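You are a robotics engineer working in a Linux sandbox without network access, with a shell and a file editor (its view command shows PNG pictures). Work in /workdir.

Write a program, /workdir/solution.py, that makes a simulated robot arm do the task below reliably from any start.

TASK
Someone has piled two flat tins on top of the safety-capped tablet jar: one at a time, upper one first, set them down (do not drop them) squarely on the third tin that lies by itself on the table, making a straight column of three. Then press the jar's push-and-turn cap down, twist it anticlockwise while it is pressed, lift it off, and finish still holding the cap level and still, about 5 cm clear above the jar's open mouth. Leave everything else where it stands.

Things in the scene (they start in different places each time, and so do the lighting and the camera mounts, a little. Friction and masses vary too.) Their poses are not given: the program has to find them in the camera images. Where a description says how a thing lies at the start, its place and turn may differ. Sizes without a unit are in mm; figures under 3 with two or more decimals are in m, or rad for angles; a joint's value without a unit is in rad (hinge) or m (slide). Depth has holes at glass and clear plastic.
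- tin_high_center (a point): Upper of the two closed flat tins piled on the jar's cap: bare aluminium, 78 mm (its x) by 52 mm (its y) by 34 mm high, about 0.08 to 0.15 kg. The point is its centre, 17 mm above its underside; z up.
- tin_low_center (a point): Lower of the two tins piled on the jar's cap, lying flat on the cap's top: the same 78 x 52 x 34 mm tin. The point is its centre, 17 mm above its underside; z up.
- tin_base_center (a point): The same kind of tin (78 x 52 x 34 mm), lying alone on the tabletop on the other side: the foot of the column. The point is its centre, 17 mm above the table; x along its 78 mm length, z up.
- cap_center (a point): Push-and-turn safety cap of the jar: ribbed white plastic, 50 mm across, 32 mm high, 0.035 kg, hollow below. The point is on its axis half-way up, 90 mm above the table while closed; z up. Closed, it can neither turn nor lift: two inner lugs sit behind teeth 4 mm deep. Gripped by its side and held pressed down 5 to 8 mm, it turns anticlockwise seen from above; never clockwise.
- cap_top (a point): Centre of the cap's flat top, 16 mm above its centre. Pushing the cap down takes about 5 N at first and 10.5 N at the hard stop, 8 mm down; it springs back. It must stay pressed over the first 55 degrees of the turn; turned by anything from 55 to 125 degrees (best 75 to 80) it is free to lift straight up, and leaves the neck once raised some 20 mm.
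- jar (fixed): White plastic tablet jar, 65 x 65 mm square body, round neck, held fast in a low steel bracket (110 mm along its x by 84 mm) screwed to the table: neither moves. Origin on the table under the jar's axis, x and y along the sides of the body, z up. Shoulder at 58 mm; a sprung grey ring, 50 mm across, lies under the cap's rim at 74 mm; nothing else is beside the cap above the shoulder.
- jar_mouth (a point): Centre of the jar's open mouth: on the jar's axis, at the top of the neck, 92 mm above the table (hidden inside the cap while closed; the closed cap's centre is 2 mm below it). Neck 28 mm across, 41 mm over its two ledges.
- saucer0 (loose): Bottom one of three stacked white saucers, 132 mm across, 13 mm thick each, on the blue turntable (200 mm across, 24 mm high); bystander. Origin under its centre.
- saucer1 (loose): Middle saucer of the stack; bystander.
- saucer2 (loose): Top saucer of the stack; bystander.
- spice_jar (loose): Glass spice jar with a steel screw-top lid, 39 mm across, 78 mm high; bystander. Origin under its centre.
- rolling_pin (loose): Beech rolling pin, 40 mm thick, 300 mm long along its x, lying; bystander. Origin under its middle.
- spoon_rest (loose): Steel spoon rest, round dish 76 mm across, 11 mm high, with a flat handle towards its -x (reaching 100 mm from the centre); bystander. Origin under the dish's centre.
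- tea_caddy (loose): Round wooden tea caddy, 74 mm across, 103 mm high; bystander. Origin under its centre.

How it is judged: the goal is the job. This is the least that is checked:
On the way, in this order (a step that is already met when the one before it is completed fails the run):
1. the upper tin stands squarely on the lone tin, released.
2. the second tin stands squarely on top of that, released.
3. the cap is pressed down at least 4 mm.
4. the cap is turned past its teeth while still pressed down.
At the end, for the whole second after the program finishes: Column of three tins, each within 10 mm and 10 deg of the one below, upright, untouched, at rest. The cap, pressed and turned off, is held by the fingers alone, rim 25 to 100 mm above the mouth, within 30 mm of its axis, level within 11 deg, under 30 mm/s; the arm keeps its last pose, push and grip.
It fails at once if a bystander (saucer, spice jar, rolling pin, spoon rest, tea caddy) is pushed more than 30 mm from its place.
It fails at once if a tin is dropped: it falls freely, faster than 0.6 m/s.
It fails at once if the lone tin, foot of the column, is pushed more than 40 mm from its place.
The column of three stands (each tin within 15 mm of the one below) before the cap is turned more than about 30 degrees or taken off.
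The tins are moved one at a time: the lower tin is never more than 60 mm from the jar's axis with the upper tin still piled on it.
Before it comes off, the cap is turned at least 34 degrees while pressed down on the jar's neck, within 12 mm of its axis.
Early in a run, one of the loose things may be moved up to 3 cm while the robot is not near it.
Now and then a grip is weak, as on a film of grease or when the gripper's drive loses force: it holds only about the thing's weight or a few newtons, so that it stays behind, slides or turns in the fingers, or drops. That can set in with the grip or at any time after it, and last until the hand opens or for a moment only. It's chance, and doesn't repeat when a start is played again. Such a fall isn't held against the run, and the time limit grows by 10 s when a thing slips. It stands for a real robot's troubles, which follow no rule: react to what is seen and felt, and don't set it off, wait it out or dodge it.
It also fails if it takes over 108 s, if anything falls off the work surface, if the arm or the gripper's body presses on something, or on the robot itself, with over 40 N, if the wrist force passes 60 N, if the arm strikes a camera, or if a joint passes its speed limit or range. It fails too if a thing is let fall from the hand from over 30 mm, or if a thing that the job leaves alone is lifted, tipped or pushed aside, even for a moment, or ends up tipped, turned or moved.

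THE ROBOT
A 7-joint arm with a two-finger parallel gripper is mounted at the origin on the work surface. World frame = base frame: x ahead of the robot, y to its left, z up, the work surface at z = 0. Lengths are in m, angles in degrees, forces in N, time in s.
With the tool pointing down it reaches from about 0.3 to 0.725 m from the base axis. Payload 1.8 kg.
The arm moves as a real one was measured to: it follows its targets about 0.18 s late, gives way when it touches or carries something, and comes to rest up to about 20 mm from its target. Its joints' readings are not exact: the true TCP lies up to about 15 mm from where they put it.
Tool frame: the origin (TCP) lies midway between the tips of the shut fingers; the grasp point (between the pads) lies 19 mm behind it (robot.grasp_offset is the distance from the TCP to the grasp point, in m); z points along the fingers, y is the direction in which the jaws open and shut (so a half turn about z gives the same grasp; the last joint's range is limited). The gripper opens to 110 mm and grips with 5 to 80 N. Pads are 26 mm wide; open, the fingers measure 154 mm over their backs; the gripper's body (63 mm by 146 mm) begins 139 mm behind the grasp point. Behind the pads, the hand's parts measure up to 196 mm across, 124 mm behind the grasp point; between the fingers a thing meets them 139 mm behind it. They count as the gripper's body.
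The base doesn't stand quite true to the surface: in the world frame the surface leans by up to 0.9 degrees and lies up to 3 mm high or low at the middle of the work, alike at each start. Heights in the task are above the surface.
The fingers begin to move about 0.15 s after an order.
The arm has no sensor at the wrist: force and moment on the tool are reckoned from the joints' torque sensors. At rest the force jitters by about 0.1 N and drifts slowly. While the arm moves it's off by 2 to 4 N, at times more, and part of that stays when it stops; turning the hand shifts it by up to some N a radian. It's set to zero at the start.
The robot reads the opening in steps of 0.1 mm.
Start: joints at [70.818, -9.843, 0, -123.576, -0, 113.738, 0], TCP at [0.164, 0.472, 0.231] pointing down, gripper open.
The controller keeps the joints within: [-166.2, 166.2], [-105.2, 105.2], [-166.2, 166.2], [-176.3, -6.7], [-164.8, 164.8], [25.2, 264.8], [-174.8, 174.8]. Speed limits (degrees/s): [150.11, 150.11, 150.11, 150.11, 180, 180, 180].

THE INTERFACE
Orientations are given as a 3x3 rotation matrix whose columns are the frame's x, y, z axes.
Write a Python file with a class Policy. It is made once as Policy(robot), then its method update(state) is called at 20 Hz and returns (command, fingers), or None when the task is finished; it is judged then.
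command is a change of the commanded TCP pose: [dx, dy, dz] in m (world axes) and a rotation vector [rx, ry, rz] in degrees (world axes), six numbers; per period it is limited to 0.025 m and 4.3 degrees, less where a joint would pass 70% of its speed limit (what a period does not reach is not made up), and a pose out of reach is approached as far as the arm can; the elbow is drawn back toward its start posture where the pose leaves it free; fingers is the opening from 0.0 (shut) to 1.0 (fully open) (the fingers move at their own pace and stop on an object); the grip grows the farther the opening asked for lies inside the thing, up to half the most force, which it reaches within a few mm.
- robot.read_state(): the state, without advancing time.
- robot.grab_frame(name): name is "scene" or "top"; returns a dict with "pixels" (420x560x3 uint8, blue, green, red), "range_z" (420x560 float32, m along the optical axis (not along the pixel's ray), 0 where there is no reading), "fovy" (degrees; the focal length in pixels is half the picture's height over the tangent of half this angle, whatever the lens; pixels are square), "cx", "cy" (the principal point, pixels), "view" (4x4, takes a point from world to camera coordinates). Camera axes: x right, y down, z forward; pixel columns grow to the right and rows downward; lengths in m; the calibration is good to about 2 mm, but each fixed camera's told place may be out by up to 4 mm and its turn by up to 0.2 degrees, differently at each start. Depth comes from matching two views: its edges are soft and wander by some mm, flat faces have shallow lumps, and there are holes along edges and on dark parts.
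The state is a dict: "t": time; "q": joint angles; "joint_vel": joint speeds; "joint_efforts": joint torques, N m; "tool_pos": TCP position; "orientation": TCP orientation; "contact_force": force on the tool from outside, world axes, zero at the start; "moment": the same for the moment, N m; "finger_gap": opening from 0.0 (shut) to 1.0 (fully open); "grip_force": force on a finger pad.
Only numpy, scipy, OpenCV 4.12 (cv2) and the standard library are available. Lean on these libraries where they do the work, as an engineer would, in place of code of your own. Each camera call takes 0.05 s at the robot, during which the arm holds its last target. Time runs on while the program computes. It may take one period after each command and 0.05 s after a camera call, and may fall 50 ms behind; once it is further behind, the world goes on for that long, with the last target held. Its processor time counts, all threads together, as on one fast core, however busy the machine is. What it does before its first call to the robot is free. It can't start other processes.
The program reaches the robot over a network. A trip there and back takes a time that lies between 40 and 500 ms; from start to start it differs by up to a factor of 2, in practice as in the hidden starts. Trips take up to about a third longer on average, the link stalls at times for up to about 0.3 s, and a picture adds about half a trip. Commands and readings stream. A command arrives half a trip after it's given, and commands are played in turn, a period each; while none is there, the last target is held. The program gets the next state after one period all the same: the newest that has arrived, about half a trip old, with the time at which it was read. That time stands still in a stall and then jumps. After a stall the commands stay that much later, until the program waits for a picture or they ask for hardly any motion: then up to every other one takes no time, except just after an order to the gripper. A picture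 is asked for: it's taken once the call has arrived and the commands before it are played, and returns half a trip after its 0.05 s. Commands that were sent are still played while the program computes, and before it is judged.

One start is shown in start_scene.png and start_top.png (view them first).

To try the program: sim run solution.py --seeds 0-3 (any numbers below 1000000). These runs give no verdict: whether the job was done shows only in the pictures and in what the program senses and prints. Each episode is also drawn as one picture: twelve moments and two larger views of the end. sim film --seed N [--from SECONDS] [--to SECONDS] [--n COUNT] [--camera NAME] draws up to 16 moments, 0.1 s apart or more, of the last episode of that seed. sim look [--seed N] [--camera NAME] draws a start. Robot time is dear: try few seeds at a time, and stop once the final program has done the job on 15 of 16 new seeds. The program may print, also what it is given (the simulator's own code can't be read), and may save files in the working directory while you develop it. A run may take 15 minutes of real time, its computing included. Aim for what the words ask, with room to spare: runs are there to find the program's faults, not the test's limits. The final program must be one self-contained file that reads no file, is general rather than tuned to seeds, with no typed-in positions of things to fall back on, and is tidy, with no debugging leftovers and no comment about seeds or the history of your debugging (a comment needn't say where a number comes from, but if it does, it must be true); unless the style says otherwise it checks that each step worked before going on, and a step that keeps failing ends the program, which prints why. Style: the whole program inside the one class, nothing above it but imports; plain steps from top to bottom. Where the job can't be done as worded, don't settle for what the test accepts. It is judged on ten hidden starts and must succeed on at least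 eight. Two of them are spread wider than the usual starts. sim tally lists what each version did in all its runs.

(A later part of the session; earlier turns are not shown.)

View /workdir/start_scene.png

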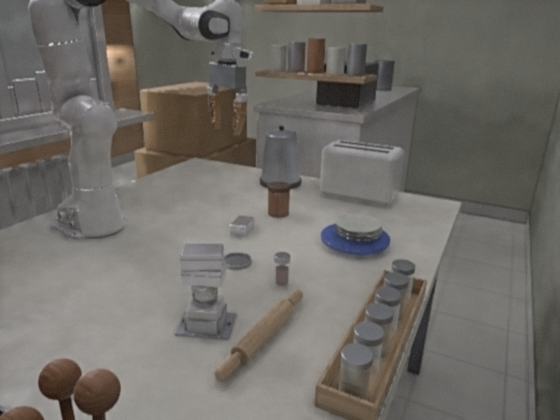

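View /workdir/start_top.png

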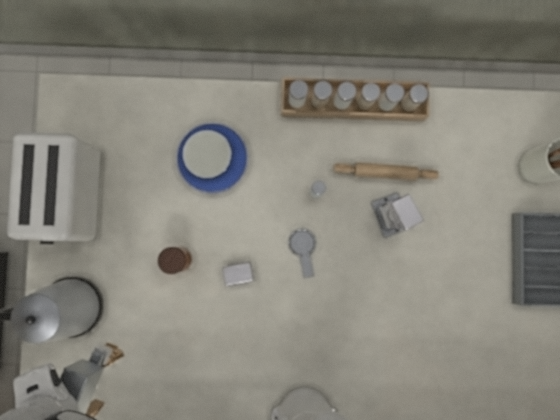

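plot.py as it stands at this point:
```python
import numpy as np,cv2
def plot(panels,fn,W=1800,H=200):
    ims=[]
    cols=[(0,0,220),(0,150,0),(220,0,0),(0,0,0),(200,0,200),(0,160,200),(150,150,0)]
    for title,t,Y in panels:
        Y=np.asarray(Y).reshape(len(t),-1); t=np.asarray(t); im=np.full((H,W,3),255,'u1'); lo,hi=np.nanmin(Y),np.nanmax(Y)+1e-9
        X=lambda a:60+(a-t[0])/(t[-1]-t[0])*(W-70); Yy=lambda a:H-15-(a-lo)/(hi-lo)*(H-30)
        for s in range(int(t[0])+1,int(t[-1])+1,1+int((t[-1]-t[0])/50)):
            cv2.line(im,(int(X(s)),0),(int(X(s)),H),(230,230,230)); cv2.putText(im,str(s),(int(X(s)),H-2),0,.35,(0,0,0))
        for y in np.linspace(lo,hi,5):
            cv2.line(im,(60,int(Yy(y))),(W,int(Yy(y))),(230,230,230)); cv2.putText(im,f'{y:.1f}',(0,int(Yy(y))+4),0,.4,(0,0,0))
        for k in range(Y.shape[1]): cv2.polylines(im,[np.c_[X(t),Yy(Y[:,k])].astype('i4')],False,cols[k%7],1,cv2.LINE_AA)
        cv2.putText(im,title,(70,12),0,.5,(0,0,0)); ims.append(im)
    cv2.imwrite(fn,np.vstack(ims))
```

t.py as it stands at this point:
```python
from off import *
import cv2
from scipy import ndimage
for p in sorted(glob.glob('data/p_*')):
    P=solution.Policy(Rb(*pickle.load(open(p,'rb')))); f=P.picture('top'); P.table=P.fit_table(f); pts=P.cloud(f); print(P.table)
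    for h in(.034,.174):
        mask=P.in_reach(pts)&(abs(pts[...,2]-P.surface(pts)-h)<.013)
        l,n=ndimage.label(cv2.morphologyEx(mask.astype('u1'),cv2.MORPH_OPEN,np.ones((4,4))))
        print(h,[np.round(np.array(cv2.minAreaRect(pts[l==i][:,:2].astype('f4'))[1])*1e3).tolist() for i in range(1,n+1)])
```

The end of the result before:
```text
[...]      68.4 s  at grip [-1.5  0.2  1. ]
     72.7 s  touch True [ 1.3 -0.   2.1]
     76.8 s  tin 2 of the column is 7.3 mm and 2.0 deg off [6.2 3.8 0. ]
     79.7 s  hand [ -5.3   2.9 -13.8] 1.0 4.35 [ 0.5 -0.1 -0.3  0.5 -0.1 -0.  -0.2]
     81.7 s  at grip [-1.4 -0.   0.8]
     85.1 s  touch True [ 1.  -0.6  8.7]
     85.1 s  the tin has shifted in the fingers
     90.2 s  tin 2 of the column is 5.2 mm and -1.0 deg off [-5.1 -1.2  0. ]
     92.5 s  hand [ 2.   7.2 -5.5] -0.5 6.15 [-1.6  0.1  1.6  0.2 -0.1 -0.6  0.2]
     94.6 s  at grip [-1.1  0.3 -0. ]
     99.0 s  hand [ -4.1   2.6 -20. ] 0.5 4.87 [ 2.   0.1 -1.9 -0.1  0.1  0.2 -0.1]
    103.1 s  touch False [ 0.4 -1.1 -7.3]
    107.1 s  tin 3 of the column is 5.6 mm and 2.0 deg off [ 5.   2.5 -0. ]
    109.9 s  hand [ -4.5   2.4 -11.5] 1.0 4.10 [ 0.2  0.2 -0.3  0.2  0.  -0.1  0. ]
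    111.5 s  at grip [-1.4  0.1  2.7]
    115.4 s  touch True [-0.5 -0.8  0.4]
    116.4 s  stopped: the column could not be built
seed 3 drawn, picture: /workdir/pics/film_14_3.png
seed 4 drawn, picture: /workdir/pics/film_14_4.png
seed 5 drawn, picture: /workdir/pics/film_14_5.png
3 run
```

```bash
cd /workdir; cat > show.py <<'E'
import sys,pickle,glob,numpy as np,cv2,solution
class Rb:
    def read_state(s): return s.st
    def grab_frame(s,n): return s.f
def load(P,rb,pic): rb.st=pic[1]; rb.f=pic[2]; return P.picture(pic[0])
def draw(f,E,c,s=30,Z=240):
    pr=lambda p:solution.Policy.project(f,np.asarray(p))[0]
    u,v=pr(c).astype(int); im=cv2.resize(cv2.copyMakeBorder(f.pixels,s,s,s,s,0)[v:v+2*s,u:u+2*s],(Z,Z),interpolation=cv2.INTER_CUBIC)
    im=cv2.normalize(im,None,0,255,cv2.NORM_MINMAX)
    for e in E:
        q=((pr(e)-[u-s,v-s]+.5)*Z/2/s-.5)*16; cv2.line(im,tuple(q[0].astype(int)),tuple(q[1].astype(int)),(0,255,0),1,cv2.LINE_AA,4)
    return im
def sheet(ims,n,fn):
    ims=list(ims)
    while len(ims)%n: ims.append(ims[0]*0)
    cv2.imwrite(fn,np.vstack([np.hstack(ims[i:i+n]) for i in range(0,len(ims),n)]))
def replay(p):
    log,pics=pickle.load(open(p,'rb')); rb=Rb(); rb.st=log[0][0]; P=solution.Policy(rb)
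    g=rb.grab_frame; rb.grab_frame=lambda n:[x for x in pics if x[0]==n][0][2]; P.find_sites(); rb.grab_frame=g
    return log,pics,rb,P
if __name__=='__main__':
  H=[];T=[]
  for p in sys.argv[1:]:
    log,pics,rb,P=replay(p)
    for k,pic in enumerate(pics):
        f=load(P,rb,pic)
        if pic[0]=='top':
            t=P.column_top(P.find_tins(f))
            if t: T.append(draw(f,P.box_edges(f,t.pos,P.spin(t.yaw),P.TIN)[:],P.column[0].pos,26,312)); cv2.putText(T[-1],f"{pic[1]['t']:.0f}",(5,20),0,.6,(0,0,255),2)
        elif k>1:
            list(P.find_hand()); tip=P.tcp()+P.scene_shift
            H.append(draw(f,P.hand_edges(f,tip,P.state['orientation']),tip+[0,0,.09],80,400)); cv2.putText(H[-1],f"{pic[1]['t']:.0f}",(5,20),0,.6,(0,0,255),2)
  sheet(H,5,'v0.png'); sheet(T,6,'v1.png')
E
python3 show.py data/r_25318_9725.pkl >/dev/null
cat > z5.py <<'E'
import sys,pickle,numpy as np; from plot import plot
log,pics=pickle.load(open(sys.argv[1],'rb')); a,b=map(float,sys.argv[2:4])
log=[l for l in log if l[1] is not None and a<l[0]['t']<b]
t=np.array([l[0]['t'] for l in log])
pos=np.array([l[0]['tool_pos']+l[2] for l in log])*1e3; G=np.array([l[3] for l in log])*1e3
g=lambda n:np.array([l[0][n] for l in log]); R=g('orientation')
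plot([('z',t,np.c_[pos[:,2],G[:,2]]),('pos-goal',t,np.clip(pos-G,-10,10)),('tilt',t,np.degrees(R[:,:2,2])),('trim',t,np.array([l[5][:3] for l in log])*1e3),('F',t,g('contact_force')-g('contact_force')[0]),('Fz',t,g('contact_force')[:,2]),('gap',t,np.c_[g('finger_gap')*110,g('grip_force'),np.array([l[1][1] for l in log])*110])],'v.png',H=220)
E
python3 z5.py data/r_25318_9726.pkl 21 56
```

View /workdir/v0.png

View /workdir/v1.png

View /workdir/v.png

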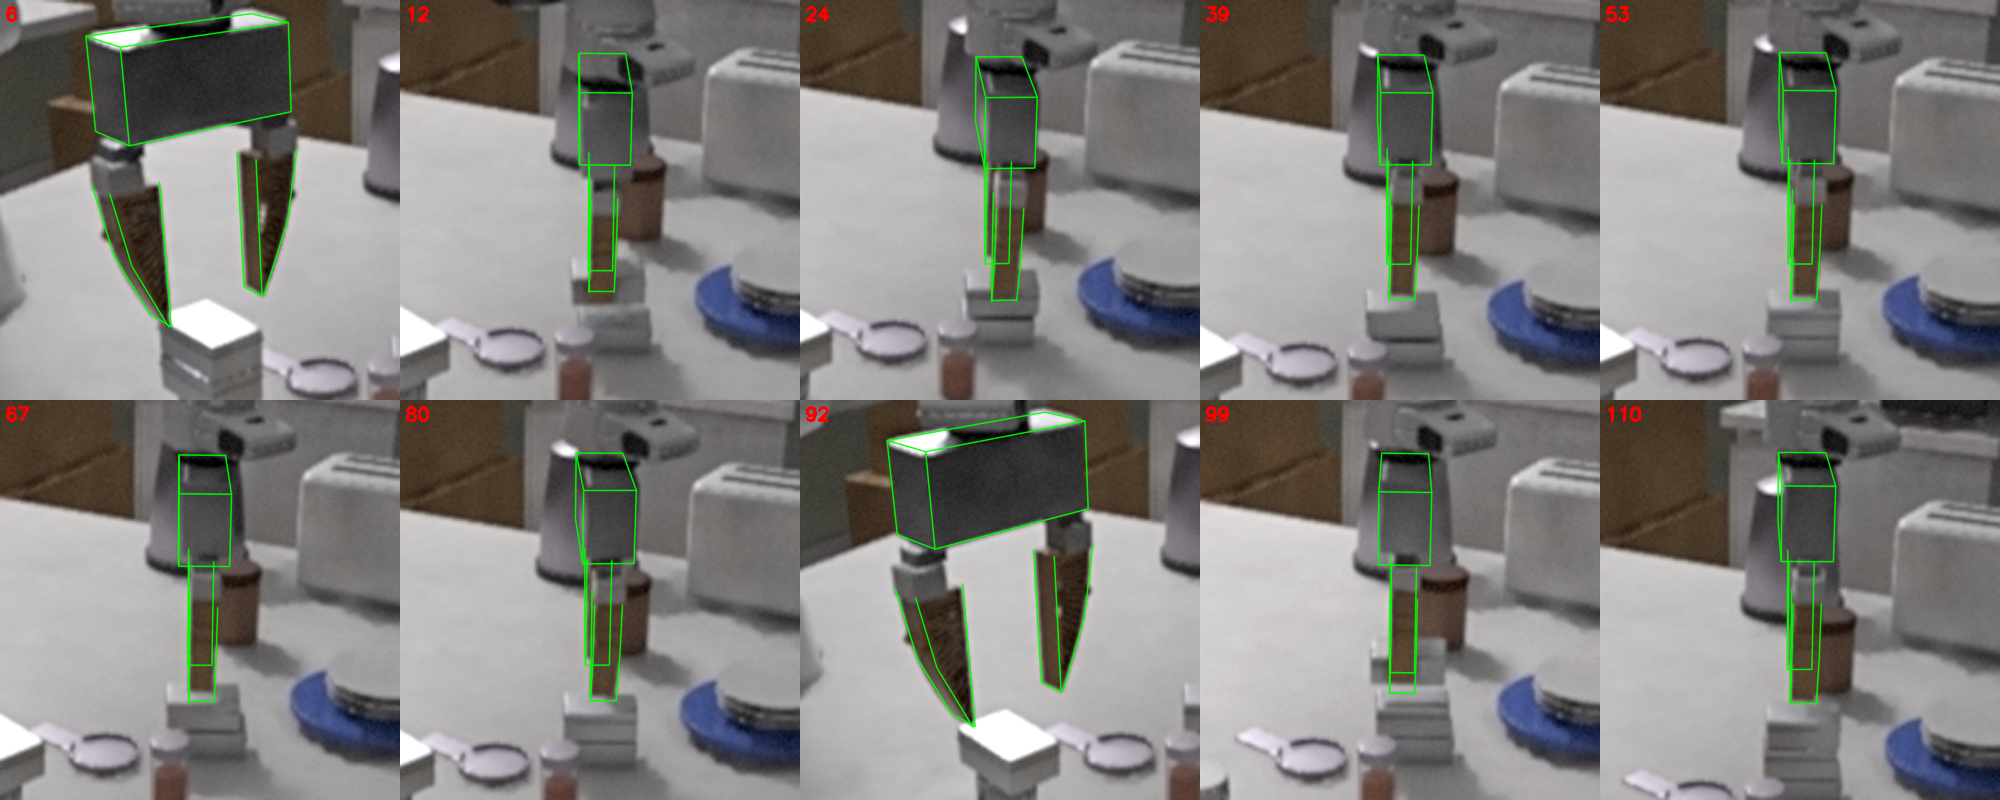

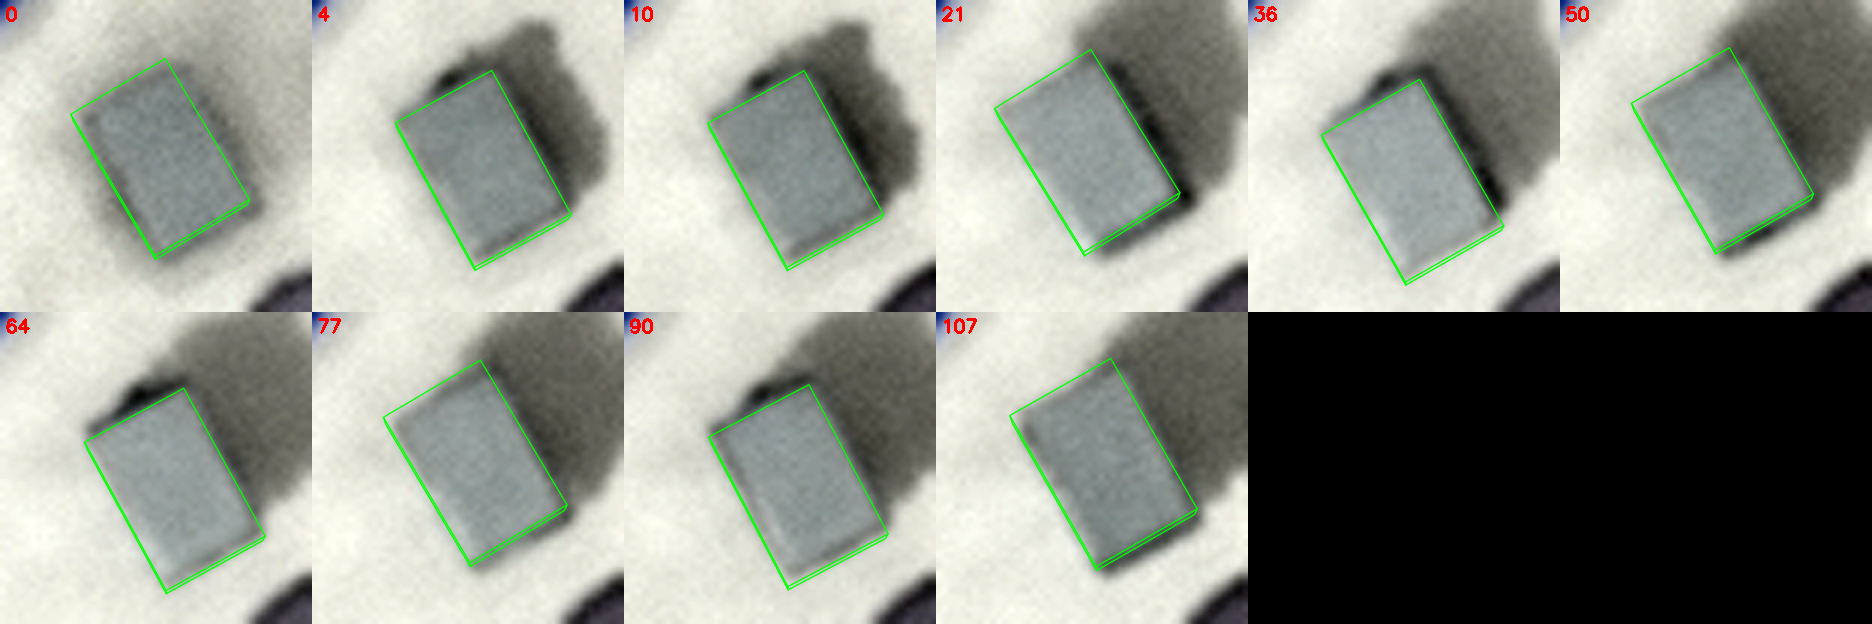

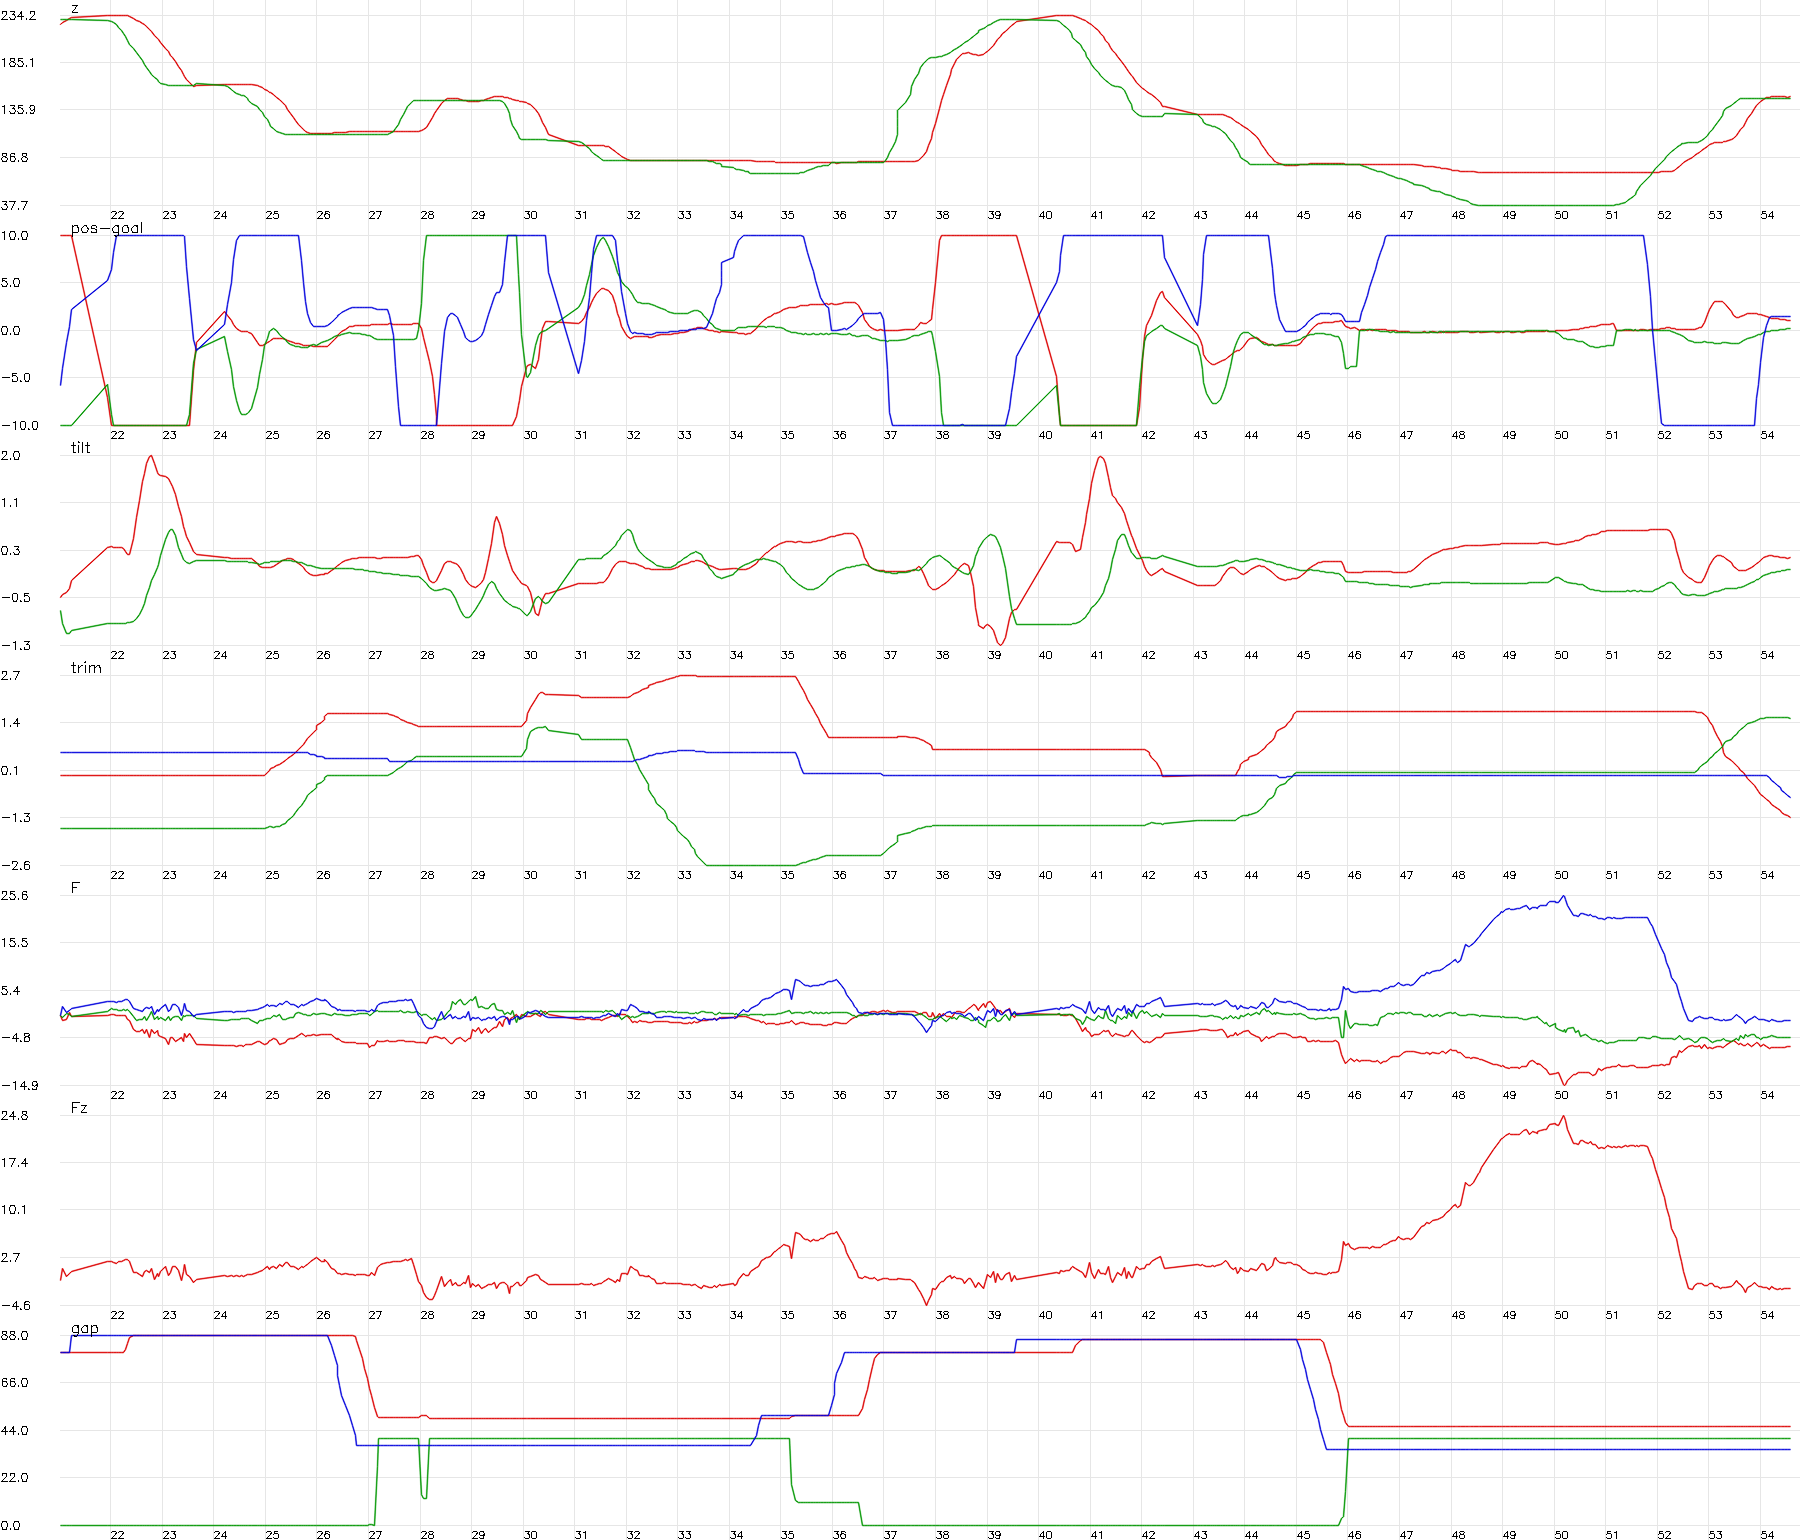

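```bash
cd /workdir; cat > bench.py <<'E'
from show import *
np.set_printoptions(precision=1,suppress=True,linewidth=190)
solution.Policy.say=lambda *a:None
corners = np.array([[-1, -1, 0], [1, -1, 0], [1, 1, 0], [-1, 1, 0], [-1, -1, 0]])
def ring(P,f,lid,yaw,S,grow): return P.edge_score(f,P.outline(corners*(P.TIN+grow)/2@P.spin(yaw).T+lid),S)
def unev(P,f,lid,yaw,S,inset):
    face=P.grid(P.X,P.Y,1,1/3)*(P.TIN-inset)/2@P.spin(yaw).T+lid
    sh=cv2.remap(f.grey,P.project(f,face+S[:,None])[0],None,cv2.INTER_LINEAR); return abs(sh-np.median(sh,1,keepdims=True)).mean(1)
def soft(sc,S,T): w=np.exp((sc-sc.max())/T); return w@S/w.sum()
R=[];ims=[]
for n,p in enumerate(sorted(glob.glob('data/r_*'))):
    log,pics,rb,P=replay(p)
    for a,b in zip(pics,pics[1:]):
        if not(a[0]=='top' and b[0]=='scene' and b[1]['grip_force']<1): continue
        f=load(P,rb,a); g=load(P,rb,b)
        for t in P.find_tins(f):
            if P.apart(t.pos,b[1]['tool_pos'])<.1 and t.on_jar and t.level==2: continue
            ac,up,al=P.view_axes(g,t.pos); S=P.grid(ac,up,.008,.0005); c=t.pos+P.scene_shift
            E=P.box_edges(g,c,P.spin(t.yaw),P.TIN); sc=P.edge_score(g,E,S); s=soft(sc,S,.05)
            lid=t.pos+[0,0,.017]; S=P.grid(P.X,P.Y,.008,.0005)
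            r={k:ring(P,f,lid,t.yaw,S,k*1e-3) for k in(-8,-5,-2,1,4)}; u=unev(P,f,lid,t.yaw,S,.012); u2=unev(P,f,lid,t.yaw,S,.009)
            two=(r[-5]+r[1])/2; wide=(r[-8]+r[-5]+r[-2]+r[1]+r[4])/5
            V=[soft(two-.15*u,S,.001),soft(two-.15*u,S,.15),soft(two-.15*u,S,.3),soft(wide-.15*u,S,.1),soft(wide,S,.1),soft(r[-5]-.15*u,S,.1),soft(r[-8]+r[-5]-.3*u,S,.2),soft(r[1]-.15*u,S,.1),soft(-u2,S,.3)]
            R.append((n,t.on_jar,[(s-v)@ac*1e3 for v in V],[(s-v)@up*1e3 for v in V]))
            print(n,round(a[1]['t']),t.on_jar,t.level,np.array(R[-1][2]),np.array(R[-1][3])); ims.append(draw(g,E+s,c,28,190))
for k in(2,3):
    X=np.array([r[k] for r in R]); N=np.array([r[0] for r in R]); print(np.sqrt(np.mean(np.concatenate([(X[N==n]-X[N==n].mean(0))**2 for n in set(N)]),0))*10)
sheet(ims,10,'v.png')
E
python3 bench.py
```

View /workdir/v.png

```text
0 0 False 1 [-0.6 -0.2 -0.1 -0.2 -0.1  0.1  0.3 -0.4  0.4] [-1.6 -1.6 -1.5 -1.5 -1.5 -2.  -2.2 -1.3 -1.6]
0 0 True 2 [-1.1 -1.  -0.9 -1.  -0.8 -1.  -1.  -1.  -1. ] [-1.1 -1.1 -1.1 -1.  -1.2 -1.1 -1.  -1.1 -0.9]
0 5 False 1 [-0.1  0.1  0.2  0.2  0.1  0.4  0.6 -0.1  0.7] [-1.6 -1.7 -1.6 -1.6 -1.6 -2.1 -2.3 -1.4 -1.7]
0 31 False 2 [-1.8 -1.2 -1.2 -1.2 -1.3 -0.8 -0.5 -1.6 -0.6] [0.7 0.8 0.8 0.7 0.7 0.4 0.2 1.  1.1]
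0 31 True 1 [-0.8 -0.8 -0.8 -0.7 -0.8 -0.3 -0.1 -1.1 -1.5] [2.6 2.6 2.6 2.6 2.6 2.7 2.7 2.6 3. ]
0 56 False 3 [-0.5 -0.3 -0.5 -0.4 -0.6  0.2  0.4 -0.8 -0.1] [-2.  -2.1 -2.1 -2.2 -2.3 -2.3 -2.5 -1.9 -1.6]
1 0 False 1 [-2.2 -1.2 -0.7 -0.8 -0.4 -1.4 -1.4  2.4 -1.9] [ 0.3  0.  -0.1  0.   0.1  0.4  0.5 -0.5 -0.8]
1 0 True 2 [ 0.9  0.5  0.6 -0.1  0.4 -0.7 -1.8  1.2  5.3] [-0.7 -0.6 -0.6 -0.5 -0.5 -0.6 -0.5 -0.5 -2.3]
1 5 False 1 [-2.1 -1.1 -0.8 -0.8 -0.6 -1.3 -1.3  2.4 -1.5] [ 0.3  0.1  0.1  0.1  0.2  0.5  0.5 -0.4 -0.7]
1 29 False 2 [-2.6 -2.  -1.5 -1.7 -1.  -1.9 -2.1  1.6 -2.7] [ 0.7  0.6  0.5  0.6  0.7  0.8  0.8  0.2 -0.3]
1 29 True 1 [ 0.4  0.1  0.2  0.3 -0.5  0.   0.4 -0.8  2.9] [0.2 0.5 0.7 0.7 0.4 0.1 0.2 1.  2.2]
1 53 False 3 [-2.3 -1.6 -1.1 -1.3 -0.6 -1.8 -2.   1.9 -2.4] [1.7 1.7 1.6 1.7 1.8 1.8 1.8 1.4 0.9]
2 0 False 1 [-0.9 -1.1 -1.1 -1.  -0.4  0.5  0.5 -1.5 -2.9] [ 0.2  0.4  0.6  0.5  0.1 -0.6 -0.6  1.7  2.4]
2 0 True 2 [-0.2  0.5  0.1  0.6  0.2  1.2  2.2 -0.5  0.7] [ 0.3  0.2  0.3  0.2  0.1 -0.1 -0.1  0.6  0.5]
2 5 False 1 [-1.6 -1.6 -1.6 -1.5 -0.9 -0.1 -0.1 -2.2 -3.4] [-1.2 -0.8 -0.6 -0.6 -1.1 -1.5 -1.6  0.6  1.2]
2 29 False 2 [-2.9 -2.8 -2.8 -2.6 -2.2 -1.6 -0.8 -2.2 -5.1] [-3.4 -3.1 -2.9 -3.  -3.1 -3.4 -3.4 -1.6 -2.6]
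2 29 True 1 [-0.9 -0.2 -0.3 -0.3 -0.3  1.3  2.2 -1.8  0.9] [3.5 3.6 3.7 3.6 3.4 3.7 3.4 3.3 3.8]
2 54 False 3 [-0.9 -1.1 -1.2 -1.1 -0.5 -0.4  0.3 -1.1 -2.4] [ 1.   1.1  1.1  1.   0.8  0.3 -0.3  1.3  2.8]
3 0 False 1 [-1.8 -0.4 -0.9  0.2 -0.2  1.   0.1  1.5  0. ] [-0.9 -0.9 -0.9 -0.8 -1.1 -0.2 -0.3 -1.3 -0.2]
3 0 True 2 [3.1 3.8 4.1 3.9 4.1 2.8 2.8 5.7 6.4] [0.5 0.5 0.5 0.5 0.2 0.3 0.3 0.4 1.1]
3 4 False 1 [4.9 4.9 4.4 5.  3.7 6.2 6.7 4.  6.8] [-0.8 -0.9 -0.9 -0.9 -1.  -0.4 -0.1 -1.2 -0.8]
3 21 False 2 [0.9 1.  1.2 0.9 1.3 1.3 1.4 0.8 1. ] [-2.9 -3.  -3.  -3.  -2.9 -2.5 -2.4 -3.3 -3.5]
3 21 True 1 [3.5 4.1 4.2 3.9 4.8 2.9 2.9 6.7 4.6] [1.6 1.5 1.4 1.5 1.1 1.5 1.5 0.9 1.5]
3 36 False 2 [6.1 5.7 5.4 5.6 4.9 6.  6.2 5.1 6.3] [-2.7 -2.9 -2.9 -2.9 -2.8 -2.4 -2.2 -3.3 -3.5]
3 36 True 1 [4.4 4.5 4.5 4.4 4.7 3.9 3.5 6.3 5.9] [1.6 1.6 1.4 1.6 1.2 2.  1.9 0.7 1.6]
3 50 False 2 [-2.4 -1.9 -1.5 -1.9 -1.1 -1.8 -1.5 -2.  -1.9] [-3.2 -3.2 -3.2 -3.2 -3.1 -3.  -2.8 -3.3 -3.3]
3 50 True 1 [3.9 4.3 4.3 4.2 4.6 3.6 2.9 6.3 5.6] [1.8 1.7 1.5 1.6 1.2 1.8 1.6 1.  1.9]
3 64 False 2 [4.5 4.9 4.7 4.8 4.2 4.8 3.9 4.8 6.4] [-1.7 -1.6 -1.6 -1.6 -1.7 -1.3 -1.1 -1.9 -1.6]
3 64 True 1 [4.2 4.2 4.3 4.1 4.5 3.7 3.  6.  5.4] [1.9 1.7 1.5 1.6 1.2 1.8 1.6 1.  1.8]
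3 77 False 2 [-2.7 -0.2 -0.6  0.3 -0.3 -1.  -0.4  1.5  0.7] [-2.8 -2.7 -2.7 -2.7 -2.7 -2.5 -2.3 -2.9 -2.8]
3 77 True 1 [4.2 4.6 4.6 4.5 4.8 3.9 3.2 7.1 6. ] [2.  1.7 1.5 1.6 1.2 1.9 1.7 0.8 1.8]
3 90 False 2 [5.7 5.8 5.4 5.7 5.  6.4 6.7 5.1 6.8] [-2.7 -2.7 -2.6 -2.6 -2.7 -2.6 -1.6 -2.6 -2.5]
3 90 True 1 [4.4 4.5 4.6 4.5 4.7 4.1 3.5 6.4 5.8] [1.9 1.6 1.5 1.6 1.2 1.8 1.7 0.7 1.7]
3 107 False 3 [-1.5 -1.  -0.4 -1.   0.6 -1.3 -1.3 -0.2 -0.6] [-0.3 -0.3 -0.3 -0.3 -0.3 -0.3 -0.3 -0.3  0. ]
4 0 False 1 [-0.4 -0.3 -0.2 -0.4 -0.3 -0.2 -0.1 -0.5 -0.2] [-2.  -2.  -1.9 -1.9 -2.  -2.3 -2.4 -1.7 -1.2]
4 0 True 2 [-0.8 -1.3 -1.6 -1.3 -1.  -0.9 -0.6 -2.7 -3.1] [1.7 1.8 1.8 1.7 1.7 1.7 1.6 2.  2. ]
4 3 False 1 [-0.2 -0.1 -0.  -0.1 -0.1  0.   0.1 -0.3 -0.1] [-2.  -2.  -1.9 -2.  -2.  -2.3 -2.4 -1.7 -1.2]
4 22 False 2 [0.6 0.7 0.7 0.7 0.4 0.7 0.7 0.6 1. ] [-2.6 -2.8 -2.8 -2.9 -3.4 -2.8 -2.8 -2.9 -1.8]
4 22 True 1 [ 1.   0.7  0.5  0.7  0.8  0.9  1.1  0.4 -0.3] [1.7 1.7 1.7 1.6 1.6 1.6 1.6 1.7 1.6]
4 40 False 3 [-1.5 -1.4 -1.3 -1.4 -1.1 -1.6 -1.7 -1.1 -2.1] [-0.7 -0.7 -0.7 -0.7 -1.2 -0.7 -0.8 -0.6  0.6]
5 0 False 1 [-0.1 -0.3 -0.5 -0.6 -0.5  0.   0.1 -1.2 -1.4] [0.9 1.1 1.1 1.1 1.  1.  1.  1.5 1.5]
5 0 True 2 [0.7 1.1 1.1 1.  0.9 0.6 0.6 1.2 3. ] [-1.8 -1.9 -1.8 -1.9 -2.  -2.7 -2.8 -1.  -0.4]
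5 3 False 1 [ 0.  -0.4 -0.6 -0.6 -0.6  0.   0.2 -1.8 -1.6] [1.2 1.3 1.3 1.4 1.2 1.2 1.3 1.7 1.7]
5 20 False 2 [-1.6 -1.7 -1.9 -1.7 -1.5 -0.1  0.  -3.5 -5.5] [3.  3.2 3.4 3.3 3.  3.1 3.2 3.6 4.4]
5 20 True 1 [-2.2 -1.7 -1.6 -1.8 -1.5 -2.  -2.2 -1.1 -0.4] [1.6 1.6 1.6 1.6 1.5 1.2 1.2 2.1 2.2]
5 37 False 3 [-2.5 -2.7 -3.  -2.8 -2.6 -1.2 -1.1 -4.5 -6.9] [3.2 3.4 3.4 3.5 3.3 3.4 3.5 3.6 3.4]
[19.1 16.5 15.9 15.8 14.  16.2 16.4 18.5 25.7]
[17.7 17.5 17.1 17.4 16.8 17.9 17.3 15.6 18.2]
```

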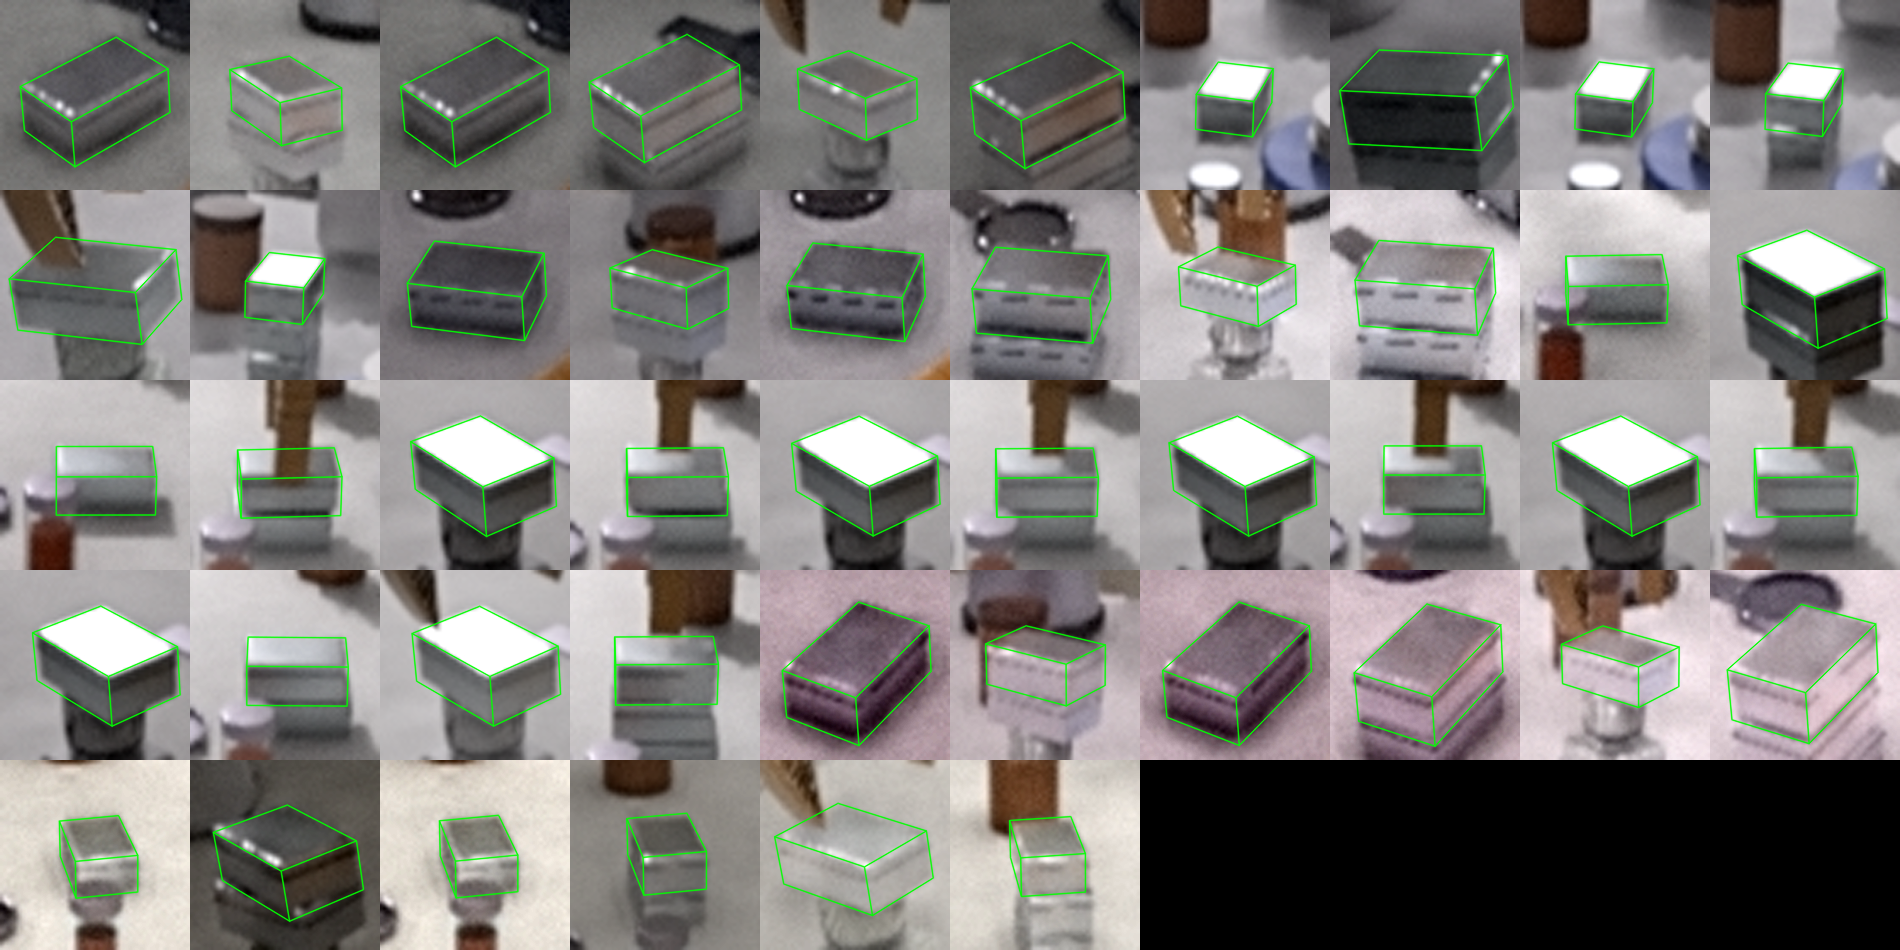

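```bash
cd /workdir; cat > t.py <<'E'
from show import *
log,pics,rb,P=replay('data/r_25318_9725.pkl')
ims=[];B=[]
for a,b in zip(pics,pics[1:]):
    if a[0]=='top' and round(a[1]['t']) in(0,4,50,64):
        ims.append(draw(load(P,rb,a),[],P.column[0].pos,24,480)); B.append(draw(load(P,rb,b),[],P.column[0].pos+[0,0,.02],30,480))
for im in ims+B:
    for g in range(0,480,60): cv2.line(im,(g,0),(g,6),(0,0,255));cv2.line(im,(0,g),(6,g),(0,0,255))
sheet(ims+B,4,'v.png')
for l in log[::10]:
    if 55<l[0]['t']<61: print(round(l[0]['t'],1),(l[0]['tool_pos']*1e3).round(1),round(l[0]['grip_force']))
E
python3 t.py
```

View /workdir/v.png

```text
  0.0 s  cameras [-0.9 -4.5  5.1] [-0.4 -2.8 -0.5 -1.8  1.7  1.3  2.1]
55.5 [582.  105.9  47.7] 0
56.0 [584.4 106.4  48.8] 0
56.5 [584.7 106.1  48.6] 40
57.0 [584.7 106.1  48.6] 40
57.5 [584.3 106.1  54. ] 40
58.0 [577.   99.6  57.1] 40
58.4 [576.1  99.9  53.3] 40
59.0 [577.2 101.2  52.7] 40
59.4 [575.8 101.   48.5] 40
59.9 [577.1 101.2  48.5] 40
60.5 [578.7 101.5  49.5] 0
61.0 [578.8 101.5  49.7] 0
```

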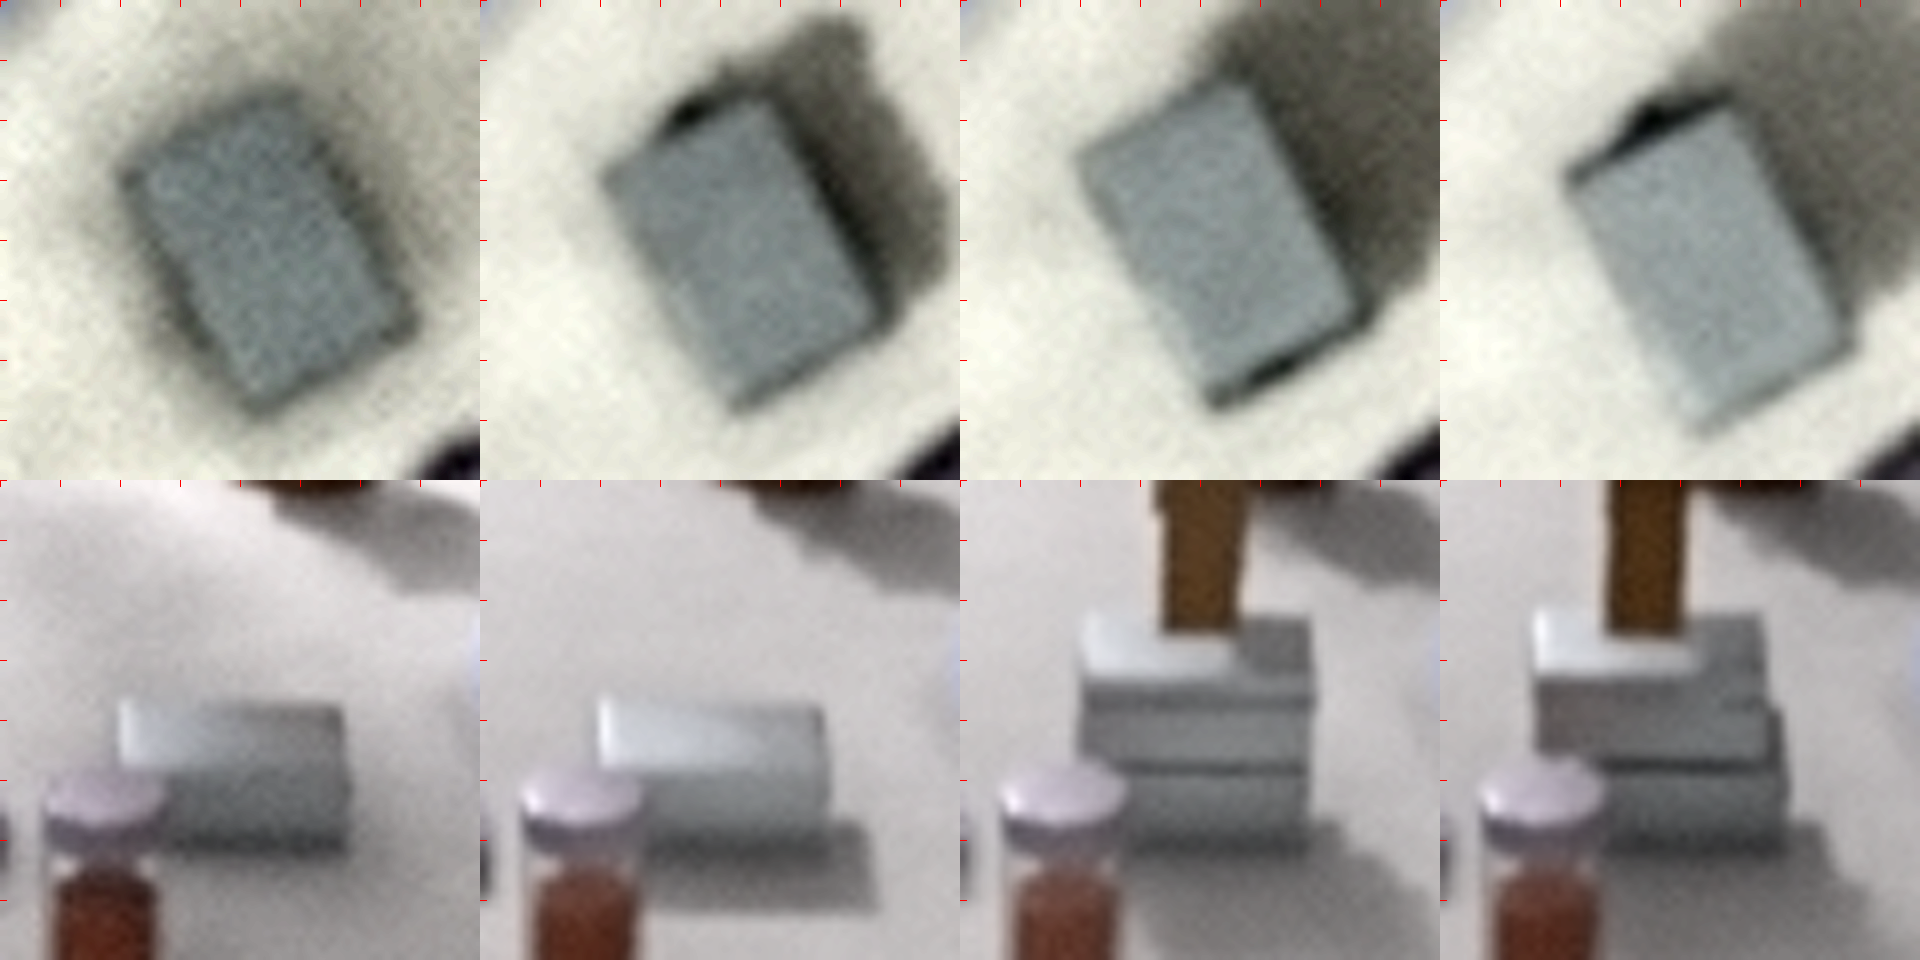

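```bash
cd /workdir; python3 - <<'E'
s=open('bench.py').read()
s=s.replace("R=[];ims=[]","""from scipy.signal import find_peaks
def onset(P,f,lid,yaw,thr,rel,mode=0):
    T=P.spin(yaw); out=np.zeros(3); s=np.arange(-.011,.0071,.0005)
    for ax in(0,1):
        e=[]
        for sg in(-1,1):
            n=sg*T[:,ax]; pts=lid+(P.TIN[ax]/2+s)[:,None,None]*n+np.linspace(-.33,.33,15)[:,None]*P.TIN[1-ax]*T[:,1-ax]
            px=P.project(f,pts)[0]; d=px[-1,7]-px[0,7]; d/=np.linalg.norm(d)
            g=np.linalg.norm(sum(cv2.remap(sl,px,None,cv2.INTER_CUBIC).mean(1)*d[i] for i,sl in enumerate(f.slopes)),axis=1)
            if mode==0:
                pk=find_peaks(g,height=max(thr,rel*g.max()))[0]; e.append(s[pk[0]] if len(pk) else np.nan)
            else:
                w=np.maximum(g-thr,0)**rel; e.append(w@s/w.sum() if w.sum()>0 else np.nan)
        out+=T[:,ax]*np.nan_to_num((e[1]-e[0])/2)
    return out
R=[];ims=[]""")
i=s.index("            V=["); j=s.index("\n",i)
s=s[:i]+"            V=[soft(two-.15*u,S,.001),soft(wide,S,.1),soft(wide,S,.25)]+[onset(P,f,lid,t.yaw,*x) for x in((2,.1),(3,.15),(3,.3),(2,1,1),(2,.5,1),(3,.2,1))]; V.append((V[1]+V[4])/2)"+s[j:]
s=s.replace(",np.array(R[-1][3]));",");")
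open('bench2.py','w').write(s)
E
python3 bench2.py
```

```text
0 0 False 1 [-0.6 -0.1 -0.3 -3.3 -0.7 -0.7 -0.6 -0.8 -1.  -0.4]
0 0 True 2 [-1.1 -0.8 -0.8 -1.1 -1.1 -1.1 -0.7 -0.8 -0.9 -1. ]
0 5 False 1 [-0.1  0.1  0.  -3.  -0.3 -0.3 -0.3 -0.5 -0.7 -0.1]
0 31 False 2 [-1.8 -1.3 -1.3 -4.2 -1.3 -1.3 -1.6 -1.8 -1.9 -1.3]
0 31 True 1 [-0.8 -0.8 -0.8 -1.9 -1.9 -1.9 -1.  -0.7 -0.8 -1.3]
0 56 False 3 [-0.5 -0.6 -0.8 -3.  -3.  -0.4 -1.  -1.1 -1.2 -1.8]
1 0 False 1 [-2.2 -0.4  0.   3.2  3.2 -0.9  0.  -0.5 -0.8  1.4]
1 0 True 2 [ 0.9  0.4 -0.1 -0.2 -0.2 -0.2 -0.3 -0.4 -0.4  0.1]
1 5 False 1 [-2.1 -0.6 -0.2 -0.9 -0.9 -0.9 -0.3 -0.8 -1.1 -0.8]
1 29 False 2 [-2.6 -1.  -0.6  2.6 -1.6 -1.6 -0.6 -1.1 -1.4 -1.3]
1 29 True 1 [ 0.4 -0.5 -0.5 -1.2 -1.2  2.1  0.2  0.  -0.  -0.8]
1 53 False 3 [-2.3 -0.6 -0.2  2.6 -1.3 -1.3 -0.1 -0.4 -0.9 -1. ]
2 0 False 1 [-0.9 -0.4 -0.5  1.   1.   1.  -0.5 -0.6 -0.6  0.3]
2 0 True 2 [-0.2  0.2 -0.1 -1.5 -1.5  1.2 -2.2 -1.6 -1.6 -0.6]
2 5 False 1 [-1.6 -0.9 -1.   0.4  0.4  0.4 -1.4 -1.3 -1.3 -0.3]
2 29 False 2 [-2.9 -2.2 -2.   0.8  0.8  0.8 -2.6 -2.4 -2.4 -0.7]
2 29 True 1 [-0.9 -0.3 -0.4 -3.5 -3.5 -3.5 -1.  -1.2 -1.5 -1.9]
2 54 False 3 [-0.9 -0.5 -0.3  2.7  2.7  2.7 -0.7 -0.5 -0.7  1.1]
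3 0 False 1 [-1.8 -0.2 -1.   2.7  2.7  2.7 -0.1 -0.3 -0.8  1.3]
3 0 True 2 [3.1 4.1 4.  2.7 2.7 2.7 3.  3.4 3.4 3.4]
3 4 False 1 [4.9 3.7 3.7 0.9 0.9 0.9 3.8 3.9 3.7 2.3]
3 21 False 2 [0.9 1.3 1.8 5.7 1.2 1.2 1.2 1.  0.9 1.2]
3 21 True 1 [3.5 4.8 4.3 2.9 2.9 2.9 3.7 4.1 4.2 3.8]
3 36 False 2 [6.1 4.9 4.6 1.5 5.5 5.5 5.1 5.2 5.5 5.2]
3 36 True 1 [4.4 4.7 4.3 2.1 2.1 2.1 3.  3.2 3.1 3.4]
3 50 False 2 [-2.4 -1.1 -0.9  2.5  2.5 -2.  -1.4 -1.5 -1.8  0.7]
3 50 True 1 [3.9 4.6 4.1 2.4 2.4 2.4 3.3 3.5 3.5 3.5]
3 64 False 2 [4.5 4.2 3.5 0.8 0.8 0.8 4.1 3.8 3.6 2.5]
3 64 True 1 [4.2 4.5 4.1 2.5 2.5 2.5 3.1 3.5 3.4 3.5]
3 77 False 2 [-2.7 -0.3 -0.9  2.1  2.1 -2.4 -0.7 -1.1 -1.2  0.9]
3 77 True 1 [4.2 4.8 4.3 2.5 2.5 2.5 3.5 3.8 3.7 3.6]
3 90 False 2 [5.7 5.  4.5 1.9 2.  2.  4.8 4.6 4.5 3.5]
3 90 True 1 [4.4 4.7 4.4 2.6 2.6 2.6 3.5 3.8 3.7 3.7]
3 107 False 3 [-1.5  0.6  0.4 -1.2 -1.2 -1.2 -0.1 -0.7 -1.  -0.3]
4 0 False 1 [-0.4 -0.3 -0.3 -0.1 -0.1 -0.1 -0.2 -0.   0.  -0.2]
4 0 True 2 [-0.8 -1.  -1.  -4.5 -1.3 -1.3 -2.2 -2.2 -2.3 -1.1]
4 3 False 1 [-0.2 -0.1 -0.1 -0.1 -0.1 -0.1  0.   0.2  0.3 -0.1]
4 22 False 2 [0.6 0.4 0.4 0.8 0.8 0.8 0.4 0.5 0.3 0.6]
4 22 True 1 [1.  0.8 0.8 0.2 0.2 0.2 0.1 0.1 0.1 0.5]
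4 40 False 3 [-1.5 -1.1 -1.3 -1.5 -1.5 -1.5 -1.4 -1.7 -1.7 -1.3]
5 0 False 1 [-0.1 -0.5 -0.4  0.2  0.2  0.2 -0.2 -0.2 -0.2 -0.2]
5 0 True 2 [ 0.7  0.9  0.6 -1.5  0.1  0.1  0.2  0.3  0.   0.5]
5 3 False 1 [ 0.  -0.6 -0.5  0.1  0.1  0.1 -0.2 -0.2 -0.2 -0.3]
5 20 False 2 [-1.6 -1.5 -1.   0.5  0.5  0.5 -0.7 -1.  -0.9 -0.5]
5 20 True 1 [-2.2 -1.5 -1.7 -1.6 -1.6 -1.6 -1.9 -2.1 -2.  -1.6]
5 37 False 3 [-2.5 -2.6 -2.5 -1.  -1.  -1.  -2.8 -2.8 -2.7 -1.8]
[19.1 14.  13.5 14.9 13.2 14.8 13.  14.1 14.7 10.6]
[17.7 16.8 16.9 18.4 18.8 18.8 17.8 17.9 18.1 17.5]
```

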